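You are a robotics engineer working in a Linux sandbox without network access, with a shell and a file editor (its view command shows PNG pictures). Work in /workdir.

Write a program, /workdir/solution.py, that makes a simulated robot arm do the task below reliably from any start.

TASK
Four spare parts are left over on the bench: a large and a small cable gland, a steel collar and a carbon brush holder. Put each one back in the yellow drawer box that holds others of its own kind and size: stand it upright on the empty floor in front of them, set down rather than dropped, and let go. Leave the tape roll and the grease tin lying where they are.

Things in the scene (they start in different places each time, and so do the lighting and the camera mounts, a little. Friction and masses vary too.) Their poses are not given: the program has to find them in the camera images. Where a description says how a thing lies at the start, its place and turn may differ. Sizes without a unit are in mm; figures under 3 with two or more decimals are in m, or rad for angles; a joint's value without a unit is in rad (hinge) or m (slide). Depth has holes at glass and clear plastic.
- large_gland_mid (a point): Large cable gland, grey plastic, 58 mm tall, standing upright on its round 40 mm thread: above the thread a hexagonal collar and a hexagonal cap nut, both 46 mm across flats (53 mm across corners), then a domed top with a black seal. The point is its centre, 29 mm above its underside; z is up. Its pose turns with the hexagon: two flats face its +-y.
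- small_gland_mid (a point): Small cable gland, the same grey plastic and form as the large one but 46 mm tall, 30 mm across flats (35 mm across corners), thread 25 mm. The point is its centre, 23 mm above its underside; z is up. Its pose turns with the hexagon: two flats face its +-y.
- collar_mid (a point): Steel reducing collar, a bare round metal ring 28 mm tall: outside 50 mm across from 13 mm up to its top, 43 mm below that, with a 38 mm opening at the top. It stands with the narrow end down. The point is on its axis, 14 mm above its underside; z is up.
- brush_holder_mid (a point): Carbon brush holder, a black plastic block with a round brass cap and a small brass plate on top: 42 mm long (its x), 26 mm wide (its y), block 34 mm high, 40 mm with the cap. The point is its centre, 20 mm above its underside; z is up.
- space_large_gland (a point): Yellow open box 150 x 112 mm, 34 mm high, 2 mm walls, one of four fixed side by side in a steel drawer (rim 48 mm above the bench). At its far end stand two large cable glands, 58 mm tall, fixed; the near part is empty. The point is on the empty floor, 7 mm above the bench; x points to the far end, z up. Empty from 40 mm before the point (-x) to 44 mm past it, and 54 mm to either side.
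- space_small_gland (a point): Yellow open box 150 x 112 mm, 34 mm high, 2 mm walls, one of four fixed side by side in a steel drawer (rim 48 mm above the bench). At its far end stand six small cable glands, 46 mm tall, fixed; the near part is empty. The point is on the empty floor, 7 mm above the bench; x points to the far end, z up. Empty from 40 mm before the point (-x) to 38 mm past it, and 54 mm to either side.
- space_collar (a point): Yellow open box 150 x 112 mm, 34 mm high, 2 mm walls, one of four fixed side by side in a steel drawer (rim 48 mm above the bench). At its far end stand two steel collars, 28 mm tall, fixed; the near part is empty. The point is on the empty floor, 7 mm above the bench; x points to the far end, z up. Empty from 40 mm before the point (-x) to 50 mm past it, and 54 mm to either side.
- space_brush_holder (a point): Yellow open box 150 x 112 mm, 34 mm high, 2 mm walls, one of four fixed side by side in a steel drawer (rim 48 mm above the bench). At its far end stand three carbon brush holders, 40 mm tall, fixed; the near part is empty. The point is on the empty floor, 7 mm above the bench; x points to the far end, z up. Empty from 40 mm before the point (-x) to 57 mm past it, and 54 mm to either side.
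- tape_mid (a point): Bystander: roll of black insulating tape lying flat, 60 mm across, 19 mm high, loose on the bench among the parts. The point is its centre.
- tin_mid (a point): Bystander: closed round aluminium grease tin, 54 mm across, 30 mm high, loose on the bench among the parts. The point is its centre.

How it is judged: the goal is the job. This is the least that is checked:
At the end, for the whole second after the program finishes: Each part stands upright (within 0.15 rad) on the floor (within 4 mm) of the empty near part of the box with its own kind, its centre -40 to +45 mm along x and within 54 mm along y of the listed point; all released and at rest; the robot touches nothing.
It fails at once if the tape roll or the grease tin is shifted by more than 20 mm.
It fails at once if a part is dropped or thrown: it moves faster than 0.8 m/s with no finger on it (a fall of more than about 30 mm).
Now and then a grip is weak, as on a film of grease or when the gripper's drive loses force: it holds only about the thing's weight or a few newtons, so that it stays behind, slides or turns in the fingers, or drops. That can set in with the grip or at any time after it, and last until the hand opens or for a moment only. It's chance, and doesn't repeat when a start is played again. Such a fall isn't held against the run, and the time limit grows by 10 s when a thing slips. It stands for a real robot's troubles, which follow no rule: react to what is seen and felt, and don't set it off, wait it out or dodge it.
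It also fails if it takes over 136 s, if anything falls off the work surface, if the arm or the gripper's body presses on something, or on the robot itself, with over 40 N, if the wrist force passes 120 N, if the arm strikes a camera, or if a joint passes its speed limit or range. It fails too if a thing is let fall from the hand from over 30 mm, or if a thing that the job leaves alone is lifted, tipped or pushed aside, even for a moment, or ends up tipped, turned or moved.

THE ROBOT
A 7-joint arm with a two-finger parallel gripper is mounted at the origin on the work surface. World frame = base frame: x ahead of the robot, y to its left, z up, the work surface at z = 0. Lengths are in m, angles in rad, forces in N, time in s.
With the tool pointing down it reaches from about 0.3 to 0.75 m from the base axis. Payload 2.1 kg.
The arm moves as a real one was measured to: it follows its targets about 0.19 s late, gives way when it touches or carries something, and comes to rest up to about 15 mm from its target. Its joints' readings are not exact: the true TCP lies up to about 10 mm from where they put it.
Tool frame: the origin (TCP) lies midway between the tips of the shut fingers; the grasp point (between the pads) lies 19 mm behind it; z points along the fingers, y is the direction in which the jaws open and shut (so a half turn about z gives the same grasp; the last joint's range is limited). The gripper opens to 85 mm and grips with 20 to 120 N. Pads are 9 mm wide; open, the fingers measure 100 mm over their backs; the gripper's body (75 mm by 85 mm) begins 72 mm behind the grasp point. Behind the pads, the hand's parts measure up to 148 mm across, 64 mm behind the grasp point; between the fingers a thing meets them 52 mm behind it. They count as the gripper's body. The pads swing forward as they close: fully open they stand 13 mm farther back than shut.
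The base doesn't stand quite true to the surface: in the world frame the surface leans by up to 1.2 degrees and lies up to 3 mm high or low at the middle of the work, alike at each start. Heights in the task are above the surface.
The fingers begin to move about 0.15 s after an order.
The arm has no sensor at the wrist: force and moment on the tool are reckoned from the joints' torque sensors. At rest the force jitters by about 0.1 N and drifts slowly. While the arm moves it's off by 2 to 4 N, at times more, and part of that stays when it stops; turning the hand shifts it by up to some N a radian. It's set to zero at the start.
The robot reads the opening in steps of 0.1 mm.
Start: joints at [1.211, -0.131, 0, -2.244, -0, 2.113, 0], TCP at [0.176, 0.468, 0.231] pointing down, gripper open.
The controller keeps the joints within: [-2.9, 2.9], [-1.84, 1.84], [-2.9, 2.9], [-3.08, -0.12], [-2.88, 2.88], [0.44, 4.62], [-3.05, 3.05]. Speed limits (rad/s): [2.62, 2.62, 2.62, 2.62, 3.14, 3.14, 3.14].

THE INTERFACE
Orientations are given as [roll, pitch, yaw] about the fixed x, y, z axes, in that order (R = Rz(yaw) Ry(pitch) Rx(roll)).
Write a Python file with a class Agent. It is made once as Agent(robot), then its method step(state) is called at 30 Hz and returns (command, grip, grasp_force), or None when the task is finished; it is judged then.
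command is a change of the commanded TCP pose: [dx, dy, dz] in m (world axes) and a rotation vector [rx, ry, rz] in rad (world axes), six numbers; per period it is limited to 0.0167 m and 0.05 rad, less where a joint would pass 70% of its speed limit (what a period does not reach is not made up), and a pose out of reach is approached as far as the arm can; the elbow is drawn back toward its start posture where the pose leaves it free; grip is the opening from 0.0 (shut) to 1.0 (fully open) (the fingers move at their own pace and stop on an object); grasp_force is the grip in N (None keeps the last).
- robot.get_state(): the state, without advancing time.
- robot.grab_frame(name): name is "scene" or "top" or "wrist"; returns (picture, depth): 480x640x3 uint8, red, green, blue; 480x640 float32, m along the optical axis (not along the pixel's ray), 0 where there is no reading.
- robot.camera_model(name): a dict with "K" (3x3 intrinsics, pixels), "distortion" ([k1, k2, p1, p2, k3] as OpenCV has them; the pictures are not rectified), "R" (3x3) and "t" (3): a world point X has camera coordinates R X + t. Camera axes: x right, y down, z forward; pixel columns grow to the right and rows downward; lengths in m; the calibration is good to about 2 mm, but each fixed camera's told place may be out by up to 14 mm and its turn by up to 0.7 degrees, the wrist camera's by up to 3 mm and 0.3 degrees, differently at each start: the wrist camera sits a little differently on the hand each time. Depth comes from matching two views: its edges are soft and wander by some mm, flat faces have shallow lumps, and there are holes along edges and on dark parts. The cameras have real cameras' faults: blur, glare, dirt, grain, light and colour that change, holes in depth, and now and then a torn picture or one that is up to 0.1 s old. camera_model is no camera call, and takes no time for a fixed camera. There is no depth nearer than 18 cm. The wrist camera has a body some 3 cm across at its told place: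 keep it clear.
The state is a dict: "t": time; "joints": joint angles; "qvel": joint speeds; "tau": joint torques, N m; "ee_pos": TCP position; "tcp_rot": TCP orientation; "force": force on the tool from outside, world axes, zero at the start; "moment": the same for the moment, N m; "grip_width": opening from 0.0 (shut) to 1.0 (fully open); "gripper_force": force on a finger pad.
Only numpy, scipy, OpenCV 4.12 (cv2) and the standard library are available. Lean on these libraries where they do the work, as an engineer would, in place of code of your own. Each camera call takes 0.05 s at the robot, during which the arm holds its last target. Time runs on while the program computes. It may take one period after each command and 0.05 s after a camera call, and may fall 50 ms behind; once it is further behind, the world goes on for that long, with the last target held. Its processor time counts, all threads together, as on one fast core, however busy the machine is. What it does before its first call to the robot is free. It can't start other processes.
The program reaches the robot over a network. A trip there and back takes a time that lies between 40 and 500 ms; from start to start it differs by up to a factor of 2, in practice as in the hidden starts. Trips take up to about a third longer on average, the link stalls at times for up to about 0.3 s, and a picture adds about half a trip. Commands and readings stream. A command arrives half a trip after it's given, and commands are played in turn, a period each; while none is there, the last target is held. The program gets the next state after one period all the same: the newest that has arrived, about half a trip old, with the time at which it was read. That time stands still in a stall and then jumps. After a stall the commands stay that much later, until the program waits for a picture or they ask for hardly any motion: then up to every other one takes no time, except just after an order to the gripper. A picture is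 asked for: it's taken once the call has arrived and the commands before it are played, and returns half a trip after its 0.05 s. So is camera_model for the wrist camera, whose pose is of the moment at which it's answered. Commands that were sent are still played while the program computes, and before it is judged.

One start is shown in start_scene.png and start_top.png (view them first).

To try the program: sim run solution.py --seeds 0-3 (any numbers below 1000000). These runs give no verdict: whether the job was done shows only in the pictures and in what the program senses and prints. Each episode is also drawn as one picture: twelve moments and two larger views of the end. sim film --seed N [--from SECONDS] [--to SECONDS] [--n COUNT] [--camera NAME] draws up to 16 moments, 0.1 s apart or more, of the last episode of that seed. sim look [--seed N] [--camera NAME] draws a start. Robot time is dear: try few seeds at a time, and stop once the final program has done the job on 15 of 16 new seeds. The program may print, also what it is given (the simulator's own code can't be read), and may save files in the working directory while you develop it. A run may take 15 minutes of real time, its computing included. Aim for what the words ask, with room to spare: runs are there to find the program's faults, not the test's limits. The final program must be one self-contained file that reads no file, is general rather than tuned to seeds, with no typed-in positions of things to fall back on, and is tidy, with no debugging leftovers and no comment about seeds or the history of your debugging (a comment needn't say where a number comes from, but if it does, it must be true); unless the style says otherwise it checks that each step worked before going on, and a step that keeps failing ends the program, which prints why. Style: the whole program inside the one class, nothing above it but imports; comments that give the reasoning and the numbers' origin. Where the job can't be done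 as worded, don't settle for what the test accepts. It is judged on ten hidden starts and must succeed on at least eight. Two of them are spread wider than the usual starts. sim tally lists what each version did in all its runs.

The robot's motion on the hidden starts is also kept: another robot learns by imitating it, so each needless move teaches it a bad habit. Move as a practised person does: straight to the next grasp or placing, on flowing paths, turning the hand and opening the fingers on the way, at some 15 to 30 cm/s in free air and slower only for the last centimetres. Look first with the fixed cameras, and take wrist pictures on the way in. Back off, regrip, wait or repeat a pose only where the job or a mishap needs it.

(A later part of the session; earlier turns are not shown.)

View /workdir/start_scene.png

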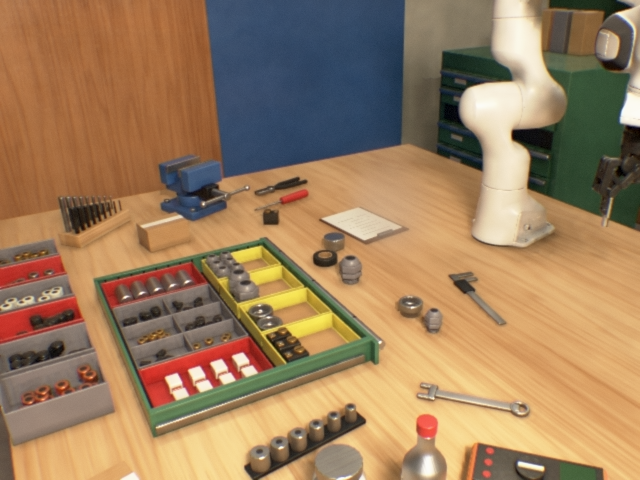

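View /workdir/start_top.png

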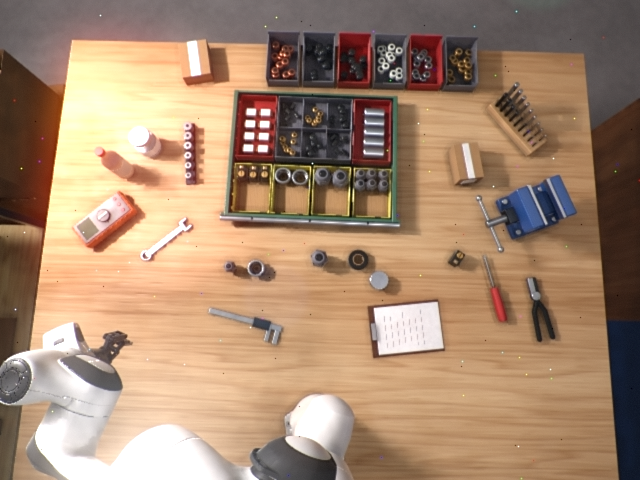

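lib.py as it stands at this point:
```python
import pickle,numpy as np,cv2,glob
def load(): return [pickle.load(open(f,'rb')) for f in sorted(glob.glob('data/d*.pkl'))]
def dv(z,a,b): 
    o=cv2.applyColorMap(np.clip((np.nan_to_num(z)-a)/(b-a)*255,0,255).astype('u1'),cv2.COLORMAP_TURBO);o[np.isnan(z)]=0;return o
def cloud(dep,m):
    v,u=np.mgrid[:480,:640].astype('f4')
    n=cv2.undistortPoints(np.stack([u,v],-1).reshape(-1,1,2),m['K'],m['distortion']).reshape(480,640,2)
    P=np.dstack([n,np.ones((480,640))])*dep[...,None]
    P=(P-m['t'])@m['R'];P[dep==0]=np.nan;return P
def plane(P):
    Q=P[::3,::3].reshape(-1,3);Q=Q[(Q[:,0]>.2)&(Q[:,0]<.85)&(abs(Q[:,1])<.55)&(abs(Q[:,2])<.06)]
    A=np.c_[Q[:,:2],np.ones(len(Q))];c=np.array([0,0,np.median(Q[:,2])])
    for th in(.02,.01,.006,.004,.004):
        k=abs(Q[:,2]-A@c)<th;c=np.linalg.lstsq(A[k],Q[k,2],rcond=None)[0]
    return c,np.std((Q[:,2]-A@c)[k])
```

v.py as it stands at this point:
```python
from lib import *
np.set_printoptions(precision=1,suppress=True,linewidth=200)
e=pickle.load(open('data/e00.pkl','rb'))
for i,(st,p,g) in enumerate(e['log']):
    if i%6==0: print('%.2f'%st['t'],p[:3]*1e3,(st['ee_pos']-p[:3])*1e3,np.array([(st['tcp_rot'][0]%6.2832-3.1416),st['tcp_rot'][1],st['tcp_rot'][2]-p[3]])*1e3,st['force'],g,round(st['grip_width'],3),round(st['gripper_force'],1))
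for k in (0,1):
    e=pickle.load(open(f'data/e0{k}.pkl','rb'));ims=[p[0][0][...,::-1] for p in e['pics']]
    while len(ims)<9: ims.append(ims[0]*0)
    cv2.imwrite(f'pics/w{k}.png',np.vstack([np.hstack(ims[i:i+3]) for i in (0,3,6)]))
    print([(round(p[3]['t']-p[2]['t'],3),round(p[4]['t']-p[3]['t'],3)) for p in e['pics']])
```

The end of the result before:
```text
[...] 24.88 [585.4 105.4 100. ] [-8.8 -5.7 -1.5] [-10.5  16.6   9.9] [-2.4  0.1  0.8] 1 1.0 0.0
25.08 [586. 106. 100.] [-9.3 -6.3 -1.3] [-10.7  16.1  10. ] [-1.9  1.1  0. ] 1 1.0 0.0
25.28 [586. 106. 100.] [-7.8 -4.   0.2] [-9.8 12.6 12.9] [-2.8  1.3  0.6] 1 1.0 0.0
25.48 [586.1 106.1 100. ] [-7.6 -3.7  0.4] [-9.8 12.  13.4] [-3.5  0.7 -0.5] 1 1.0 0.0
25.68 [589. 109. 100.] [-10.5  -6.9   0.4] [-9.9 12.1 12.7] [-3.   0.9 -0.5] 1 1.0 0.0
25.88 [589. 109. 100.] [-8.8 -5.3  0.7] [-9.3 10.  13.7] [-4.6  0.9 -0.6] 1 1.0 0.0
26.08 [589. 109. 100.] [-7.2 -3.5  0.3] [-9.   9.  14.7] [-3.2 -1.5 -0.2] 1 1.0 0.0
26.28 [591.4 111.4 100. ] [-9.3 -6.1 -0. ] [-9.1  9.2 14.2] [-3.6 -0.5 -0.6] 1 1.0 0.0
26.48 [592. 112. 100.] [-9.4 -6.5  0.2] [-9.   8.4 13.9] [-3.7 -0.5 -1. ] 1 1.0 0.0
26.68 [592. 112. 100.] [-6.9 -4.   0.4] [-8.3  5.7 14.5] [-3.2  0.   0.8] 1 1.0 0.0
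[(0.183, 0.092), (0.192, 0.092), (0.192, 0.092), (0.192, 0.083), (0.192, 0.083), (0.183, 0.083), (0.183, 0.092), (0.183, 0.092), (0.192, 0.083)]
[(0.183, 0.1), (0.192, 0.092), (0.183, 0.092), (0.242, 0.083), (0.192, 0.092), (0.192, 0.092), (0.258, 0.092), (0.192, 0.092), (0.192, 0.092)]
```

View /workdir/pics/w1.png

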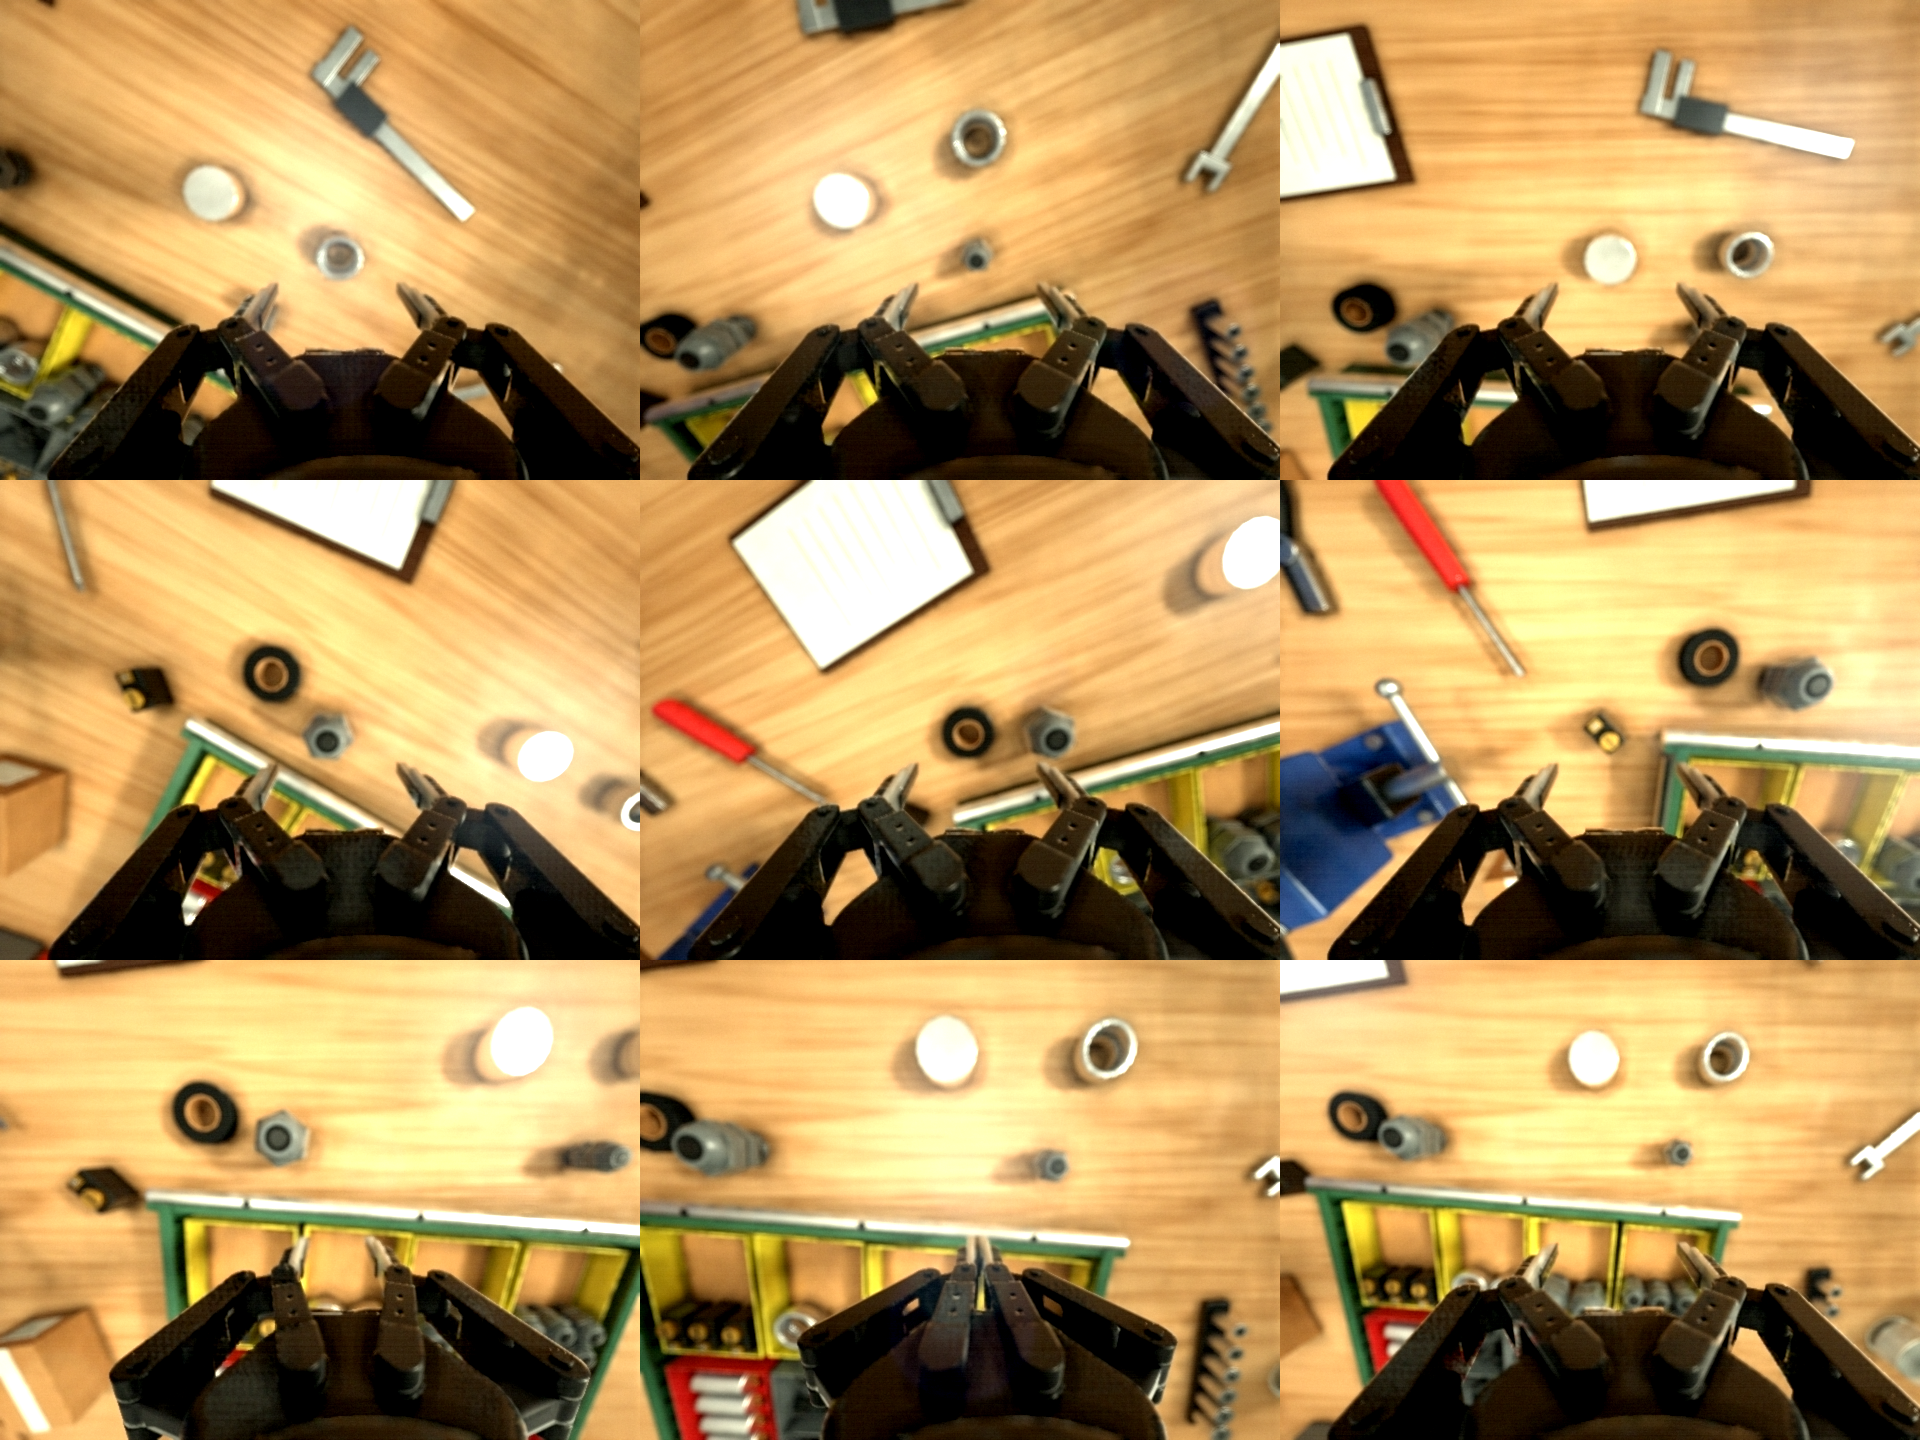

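```bash
cd /workdir; cat > v.py <<'E'
from lib import *
rows=[]
for k in (0,1):
    e=pickle.load(open(f'data/e0{k}.pkl','rb'));a=[];b=[]
    for (im,dep),m,*_ in e['pics'][:6]:
        P=cloud(dep,m);c,s=plane(P);h=P[...,2]-P[...,:2]@c[:2]-c[2];print(c.round(4),s)
        a.append(cv2.resize(im[215:305,285:375,::-1],(320,320),interpolation=cv2.INTER_CUBIC));b.append(cv2.resize(dv(h[215:305,285:375],-.005,.06),(320,320),interpolation=0))
    rows+=[np.hstack(a),np.hstack(b)]
cv2.imwrite('pics/z.png',np.vstack(rows))
ims=[]
for (im,dep),m,*_ in e['pics'][5:9]:
    P=cloud(dep,m);c,s=plane(P);h=P[...,2]-P[...,:2]@c[:2]-c[2];ims.append(dv(h,-.005,.06))
cv2.imwrite('pics/z2.png',np.vstack([np.hstack(ims[:2]),np.hstack(ims[2:])]))
E
python3 v.py
```

View /workdir/pics/z.png

View /workdir/pics/z2.png

```text
[0.01   0.0189 0.0001] 0.0007955025435266725
[0.0093 0.0116 0.0011] 0.0010503612969856857
[0.0057 0.0104 0.0038] 0.0014002459733555817
[0.0089 0.0102 0.0012] 0.0010491898693057006
[ 0.0002 -0.0006  0.0028] 0.0015682658849609065
[-0.0035 -0.0033  0.0022] 0.0017197423061680553
[0.0111 0.0153 0.0005] 0.0007735554700807499
[0.0085 0.0115 0.001 ] 0.0007805200480543372
[0.0077 0.0063 0.0028] 0.0012283852031850524
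[ 0.0079  0.0002 -0.0007] 0.001000489781676226
[-0.0043 -0.0031  0.0038] 0.0016322970461994503
[ 0.0022 -0.0072 -0.0025] 0.0009531242910256395
```

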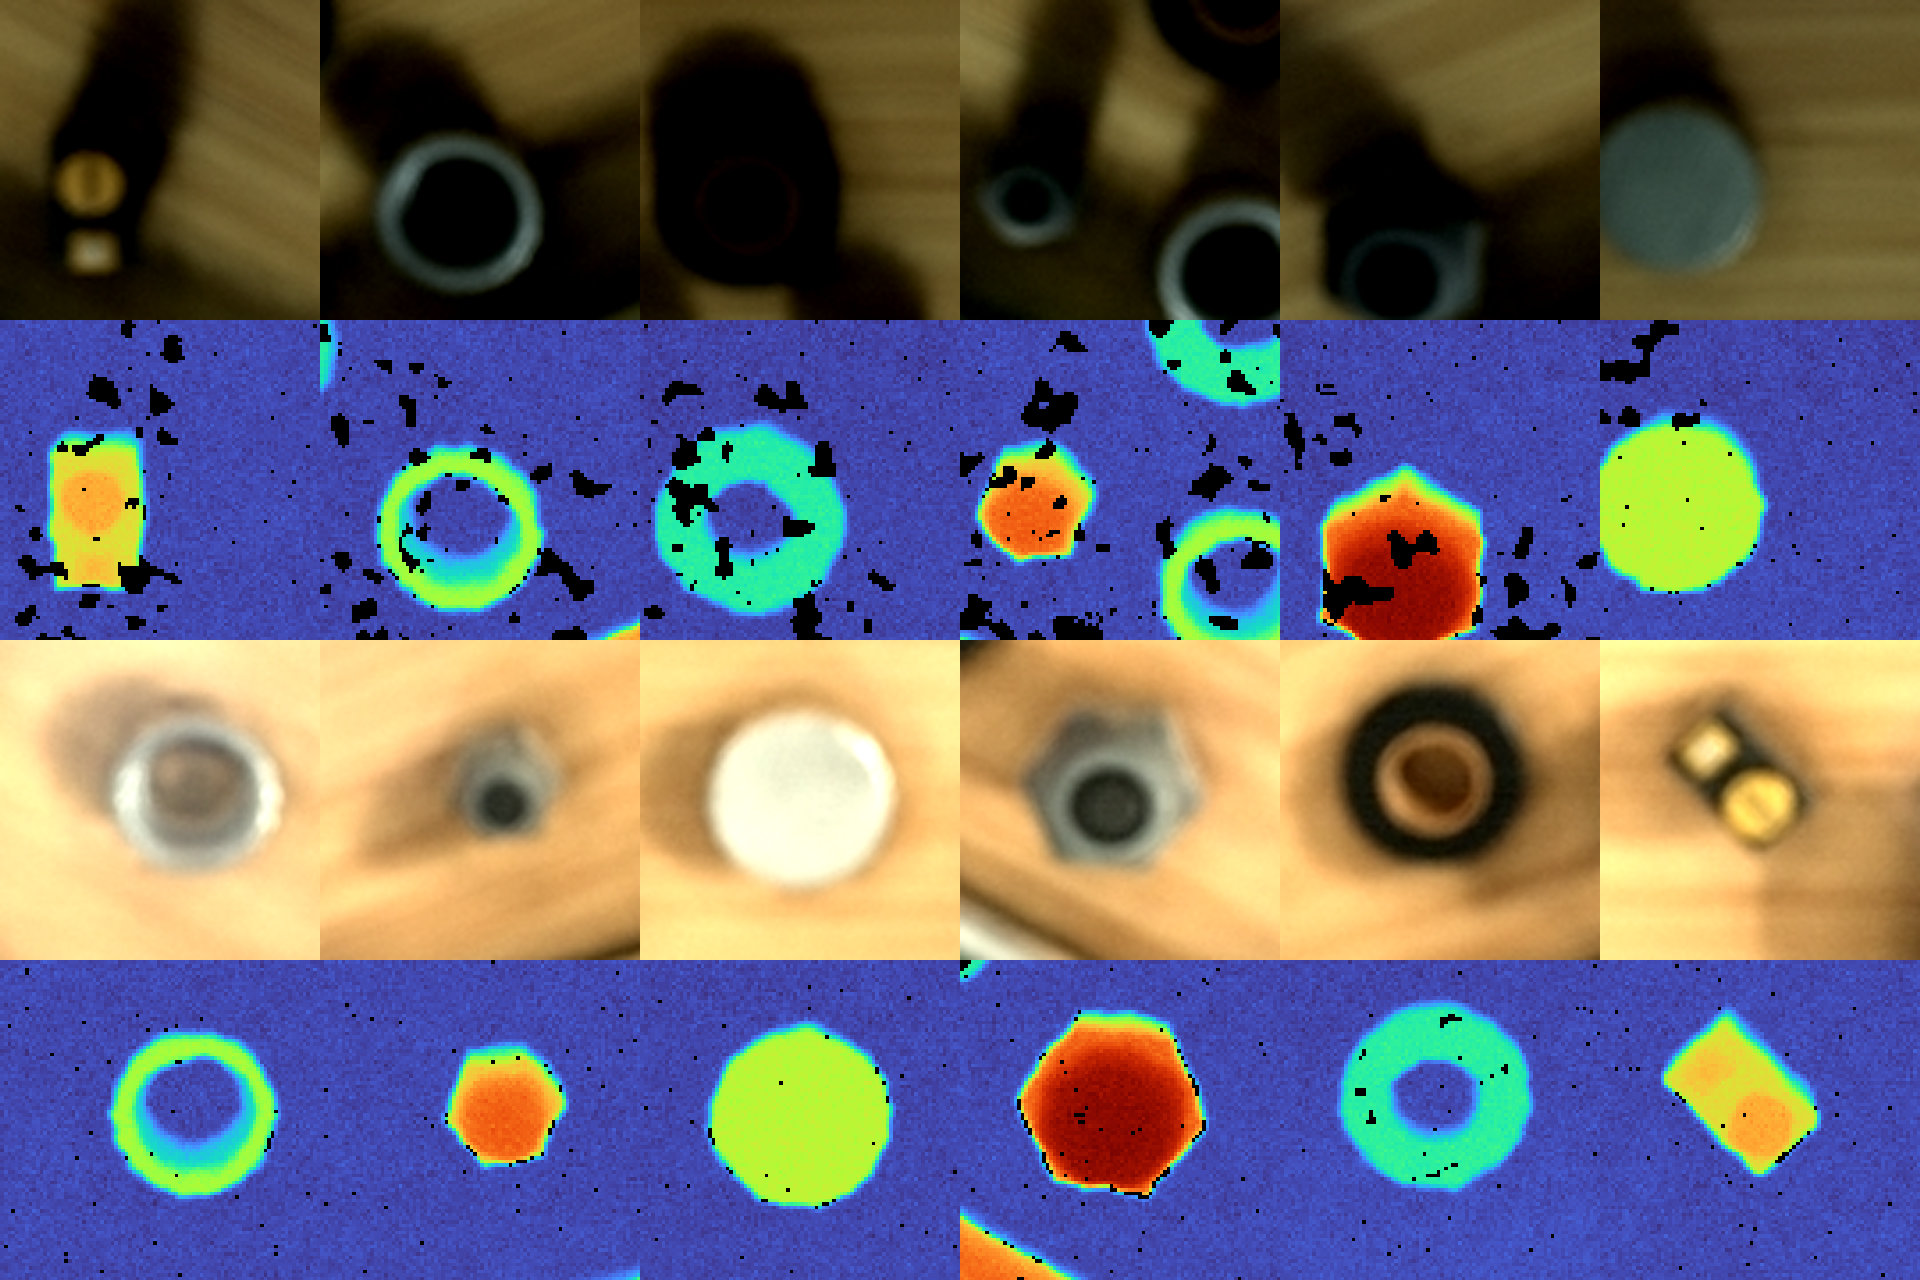

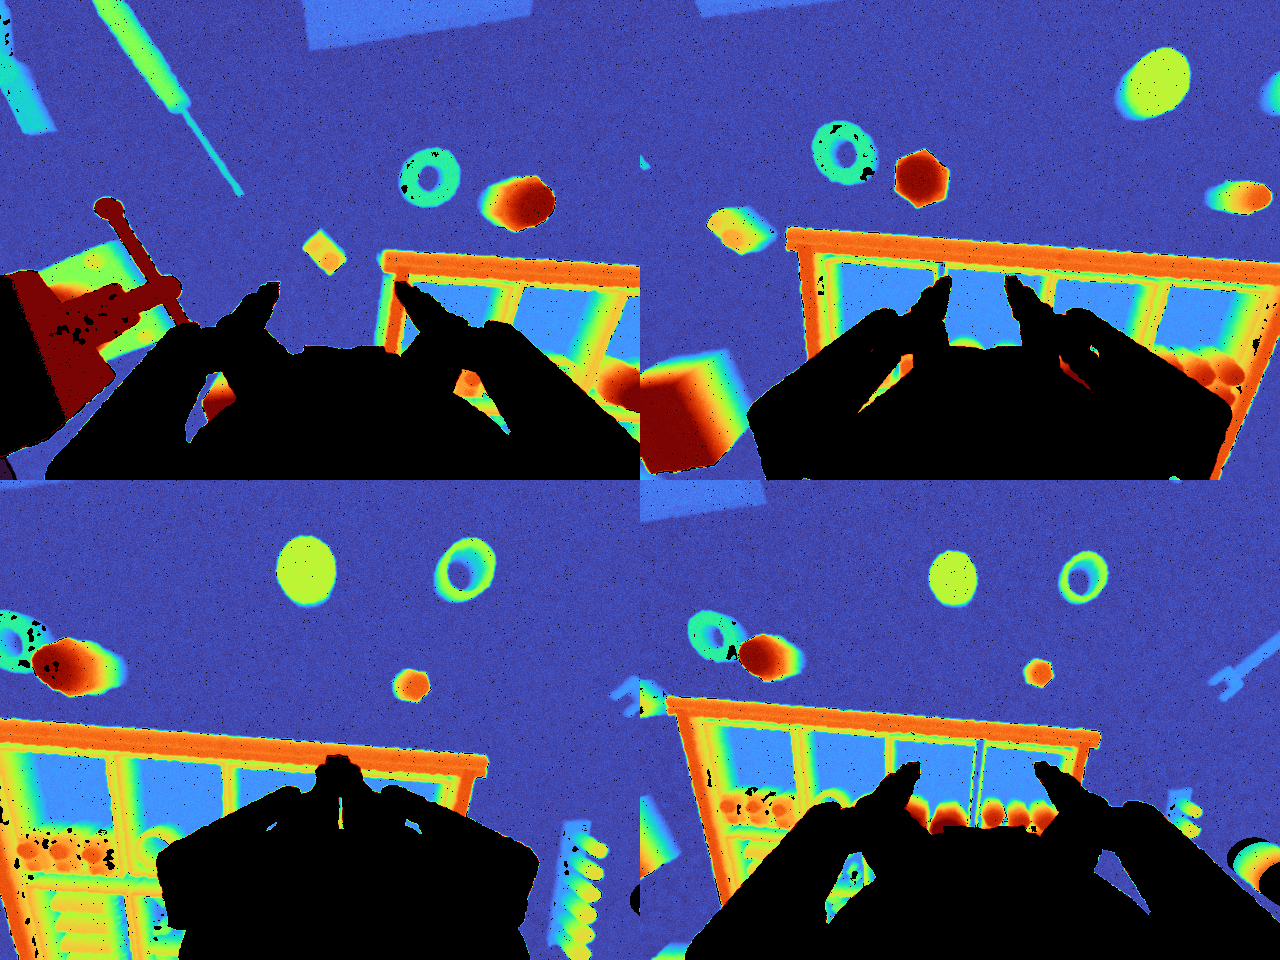

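```bash
cd /workdir; cat > v.py <<'E'
from lib import *
from scipy import ndimage as ni
def lev(dep,m):
    P=cloud(dep,m);c,s=plane(P);P=P[np.isfinite(P[...,0])]
    n=np.array([-c[0],-c[1],1]);n/=np.linalg.norm(n);x=np.cross([0,1,0],n);x/=np.linalg.norm(x);R=np.array([x,np.cross(n,x),n])
    return (P-[0,0,c[2]])@R.T
def hm(P,x0,y0,nx,ny,r):
    i=np.floor((P[:,0]-x0)/r).astype(int);j=np.floor((P[:,1]-y0)/r).astype(int);k=(i>=0)&(i<nx)&(j>=0)&(j<ny)
    H=np.full((nx,ny),-9.);np.maximum.at(H,(i[k],j[k]),P[k,2]);H[H<-8]=np.nan;return H
e=pickle.load(open('data/e01.pkl','rb'));out=[]
for n in (6,8):
    (im,dep),m,*_=e['pics'][n];P=lev(dep,m)
    Q=P[(P[:,2]>.044)&(P[:,2]<.052)&(P[:,0]>.53)&(P[:,0]<.62)&(P[:,1]>-.24)&(P[:,1]<.22)]
    k=np.ones(len(Q),bool)
    for th in (.03,.02,.015,.015,.015): c=np.polyfit(Q[k,1],Q[k,0],1);k=abs(np.polyval(c,Q[:,1])-Q[:,0])<th
    a=-np.arctan(c[0]);R=np.array([[np.cos(a),np.sin(a),0],[-np.sin(a),np.cos(a),0],[0,0,1]]);P=(P-[c[1],0,0])@R.T
    H=hm(P,-.03,-.35,120,350,.002);o=cv2.resize(dv(H,-.005,.07),None,fx=5,fy=5,interpolation=0)
    for y in range(-350,350,50): cv2.putText(o,str(y),(int((y+350)*2.5),12),0,.45,(255,255,255));cv2.line(o,(int((y+350)*2.5),0),(int((y+350)*2.5),20),(255,255,255))
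    for x in range(-20,210,20): cv2.putText(o,str(x),(20,int((x+30)*2.5)),0,.45,(255,255,255));cv2.line(o,(0,int((x+30)*2.5)),(20,int((x+30)*2.5)),(255,255,255))
    out.append(o)
    np.set_printoptions(linewidth=200,suppress=True)
    print(a,'x',[(int(-29+2*i),int(v*1e3)) for i,v in enumerate(np.nan_to_num(np.nanmedian(H[:40,90:260],1)))])
    print('y',[(int(-349+2*i),int(v*1e3)) for i,v in enumerate(np.nan_to_num(np.nanmedian(H[30:48],0))) if v>.02])
cv2.imwrite('pics/z.png',np.vstack(out))
o=np.zeros((700,1800,3),'u1')
for n,(pic,c) in enumerate([(4,(.50,-.14)),(5,(.50,-.14)),(1,(.52,.178)),(6,(.52,.178)),(2,(.42,.225))]):
    (im,dep),m,*_=e['pics'][pic];P=lev(dep,m);Q=P[(np.hypot(*(P[:,:2]-c).T)<.04)&(P[:,2]>.003)]
    t=Q[Q[:,2]>Q[:,2].max()-.005];c=t[:,:2].mean(0);r=np.hypot(*(Q[:,:2]-c).T)
    for a,b in zip(r,Q[:,2]): cv2.circle(o,(int(n*360+a*1e4),int(690-b*1e4)),1,(255,255,255))
    for z in range(0,70,10): cv2.line(o,(0,690-z*10),(1800,690-z*10),(0,90,0))
    for z in range(0,40,10): cv2.line(o,(n*360+z*10,0),(n*360+z*10,700),(0,90,200*(z==0)))
cv2.imwrite('pics/z2.png',o)
ims=[cv2.resize(e['pics'][7][0][0][120:240,0:160,::-1],None,fx=5,fy=5,interpolation=2),cv2.resize(e['pics'][6][0][0][140:260,480:640,::-1],None,fx=5,fy=5,interpolation=2)]
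cv2.imwrite('pics/z2.png',np.vstack([o,np.pad(np.hstack(ims),((0,0),(0,200),(0,0)))]))
E
python3 v.py 2>&1 | grep -v Warn
```

View /workdir/pics/z.png

View /workdir/pics/z2.png

```text
  print('y',[(int(-349+2*i),int(v*1e3)) for i,v in enumerate(np.nan_to_num(np.nanmedian(H[30:48],0))) if v>.02])
-0.0754317216858489 x [(-29, 0), (-27, 0), (-25, 0), (-23, 0), (-21, 0), (-19, 0), (-17, 0), (-15, 0), (-13, 0), (-11, 42), (-9, 44), (-7, 45), (-5, 46), (-3, 46), (-1, 45), (1, 45), (3, 46), (5, 46), (7, 46), (9, 45), (11, 41), (13, 37), (15, 31), (17, 28), (19, 34), (21, 36), (23, 33), (25, 30), (27, 24), (29, 18), (31, 13), (33, 10), (35, 8), (37, 8), (39, 7), (41, 7), (43, 7), (45, 8), (47, 8), (49, 7)]
y [(-285, 22), (-283, 25), (-281, 25), (-279, 28), (-277, 31), (-273, 37), (-271, 40), (-269, 42), (-267, 44), (-265, 47), (-263, 48), (-261, 48), (-259, 48), (-257, 48), (-255, 48), (-253, 47), (-251, 32), (-249, 35), (-247, 36), (-245, 37), (-243, 20), (-139, 33), (-137, 33), (-135, 36), (-125, 21), (-53, 33), (-51, 45), (-45, 20), (-17, 37), (-15, 37), (-13, 34), (-11, 37), (-9, 35), (-7, 33), (-5, 28), (-3, 26), (-1, 20), (97, 33), (99, 37), (101, 36), (103, 35), (105, 32), (107, 31), (109, 31), (111, 37), (113, 36), (115, 35), (117, 33), (119, 31), (121, 29), (123, 29), (125, 25), (127, 24), (129, 23), (131, 21), (219, 31), (221, 37), (223, 37), (225, 36), (227, 48), (229, 48), (231, 48), (233, 48), (235, 47), (237, 47), (239, 47), (241, 46)]
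-0.07626702464764265 x [(-29, 0), (-27, 0), (-25, 0), (-23, 0), (-21, 0), (-19, 0), (-17, 0), (-15, 0), (-13, 0), (-11, 40), (-9, 44), (-7, 45), (-5, 46), (-3, 46), (-1, 45), (1, 45), (3, 46), (5, 46), (7, 46), (9, 45), (11, 42), (13, 37), (15, 32), (17, 29), (19, 33), (21, 35), (23, 32), (25, 29), (27, 22), (29, 17), (31, 13), (33, 11), (35, 7), (37, 7), (39, 7), (41, 7), (43, 7), (45, 7), (47, 7), (49, 7)]
y [(-295, 23), (-293, 24), (-289, 28), (-287, 29), (-285, 31), (-283, 32), (-281, 34), (-275, 38), (-273, 40), (-271, 41), (-269, 42), (-267, 43), (-265, 45), (-263, 46), (-261, 47), (-259, 48), (-257, 48), (-255, 47), (-253, 48), (-251, 47), (-249, 34), (-247, 35), (-245, 36), (-243, 37), (-241, 36), (-145, 24), (-143, 27), (-141, 29), (-139, 31), (-137, 33), (-135, 34), (-133, 36), (-131, 31), (-129, 32), (-127, 34), (-125, 36), (-123, 37), (-121, 25), (-21, 22), (-19, 26), (-17, 30), (-15, 32), (-13, 35), (-11, 32), (-9, 36), (-7, 36), (101, 27), (103, 29), (113, 22), (115, 32), (117, 21), (221, 22), (223, 35), (225, 35), (227, 33), (229, 47), (231, 48), (233, 48), (235, 48), (237, 48), (239, 47), (241, 45), (243, 43), (245, 39), (247, 37), (249, 33), (251, 28), (253, 26), (255, 22)]
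```

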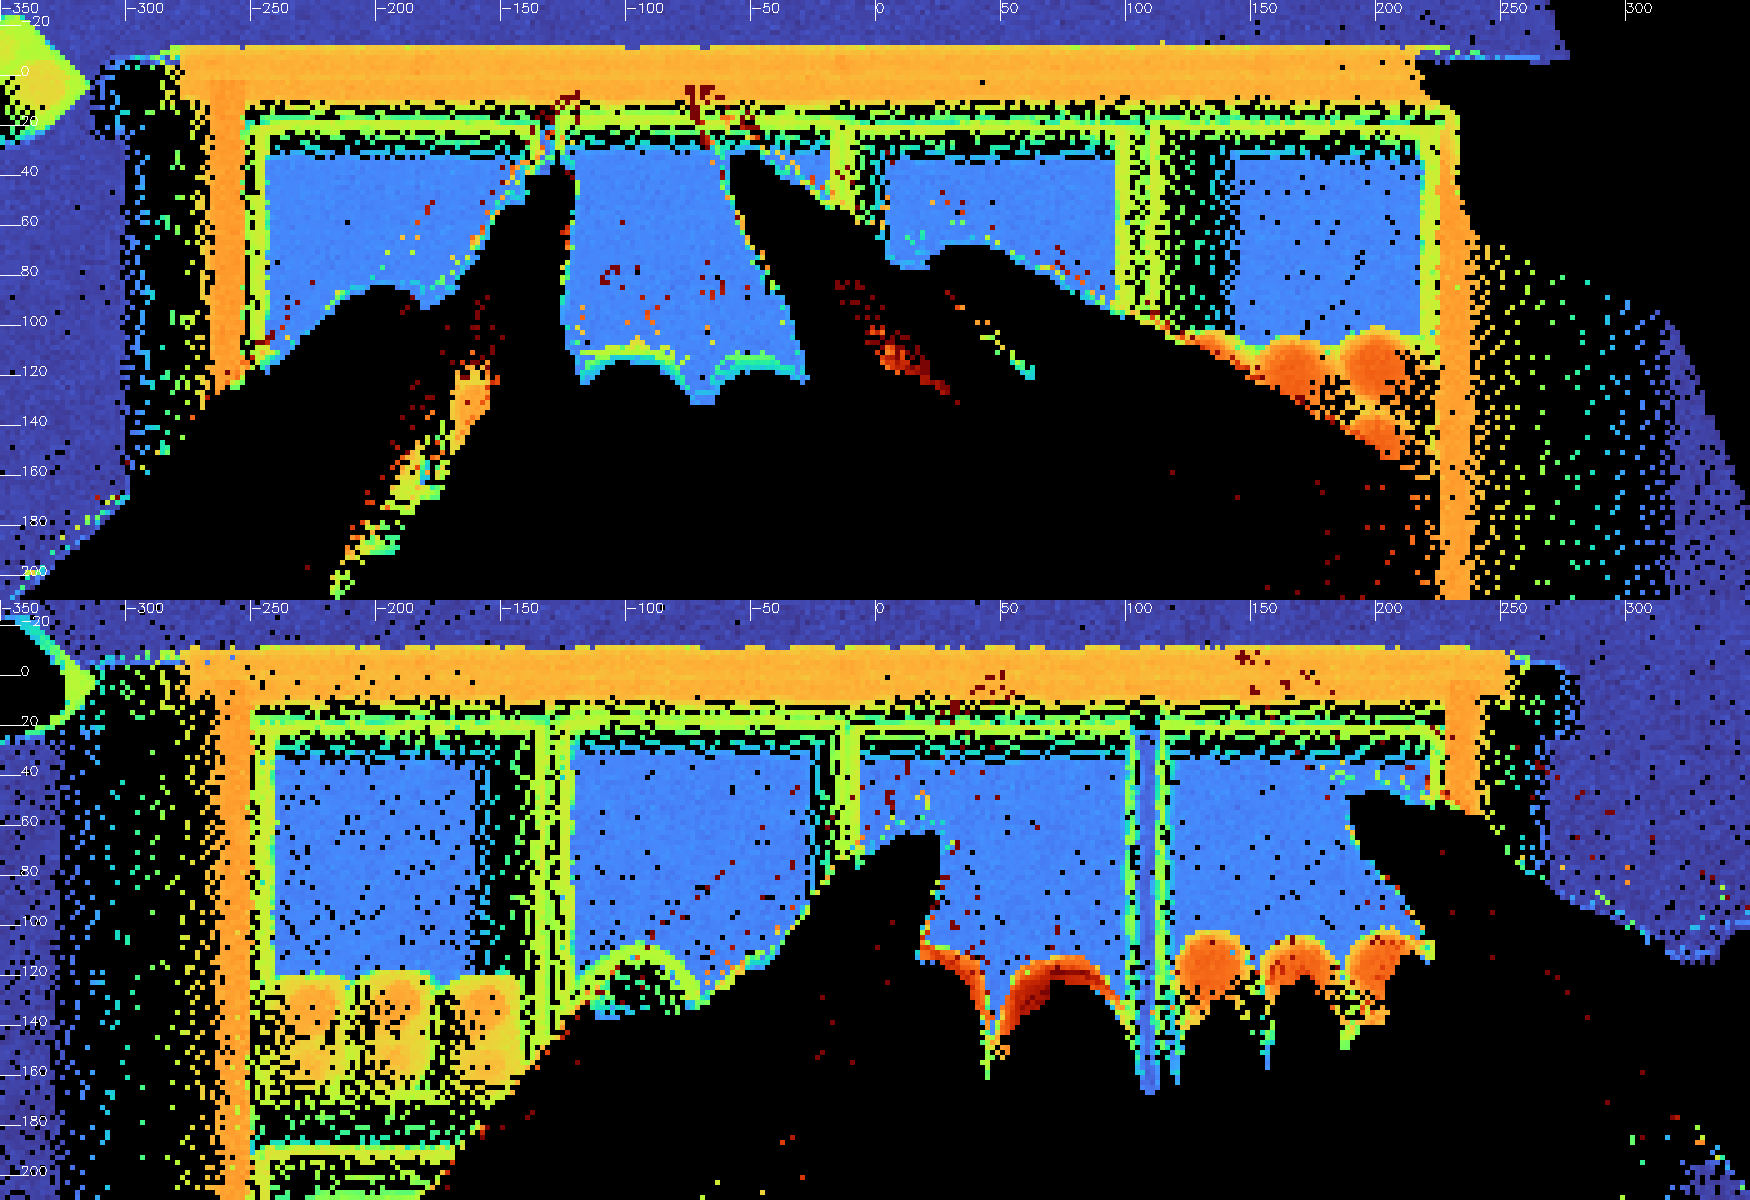

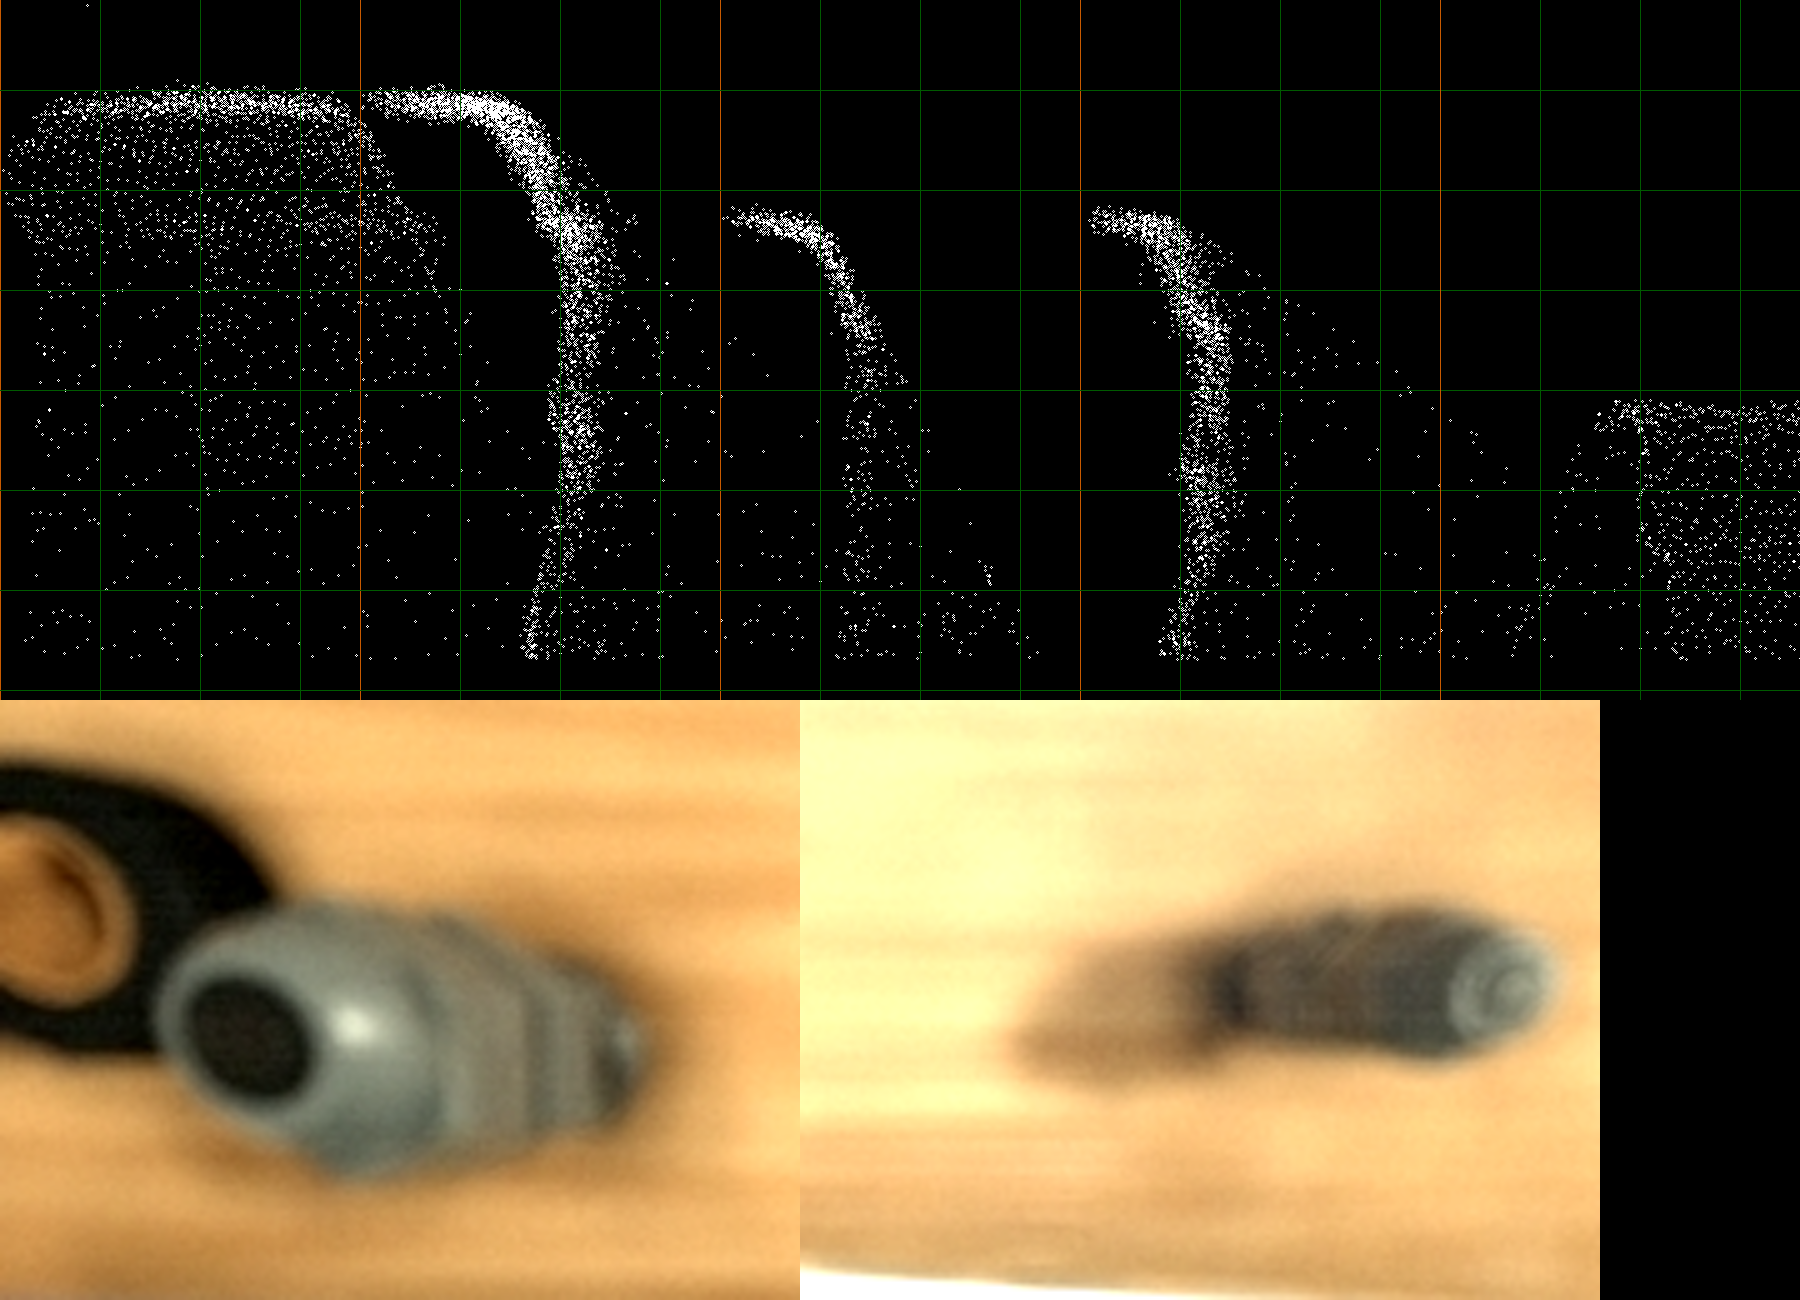

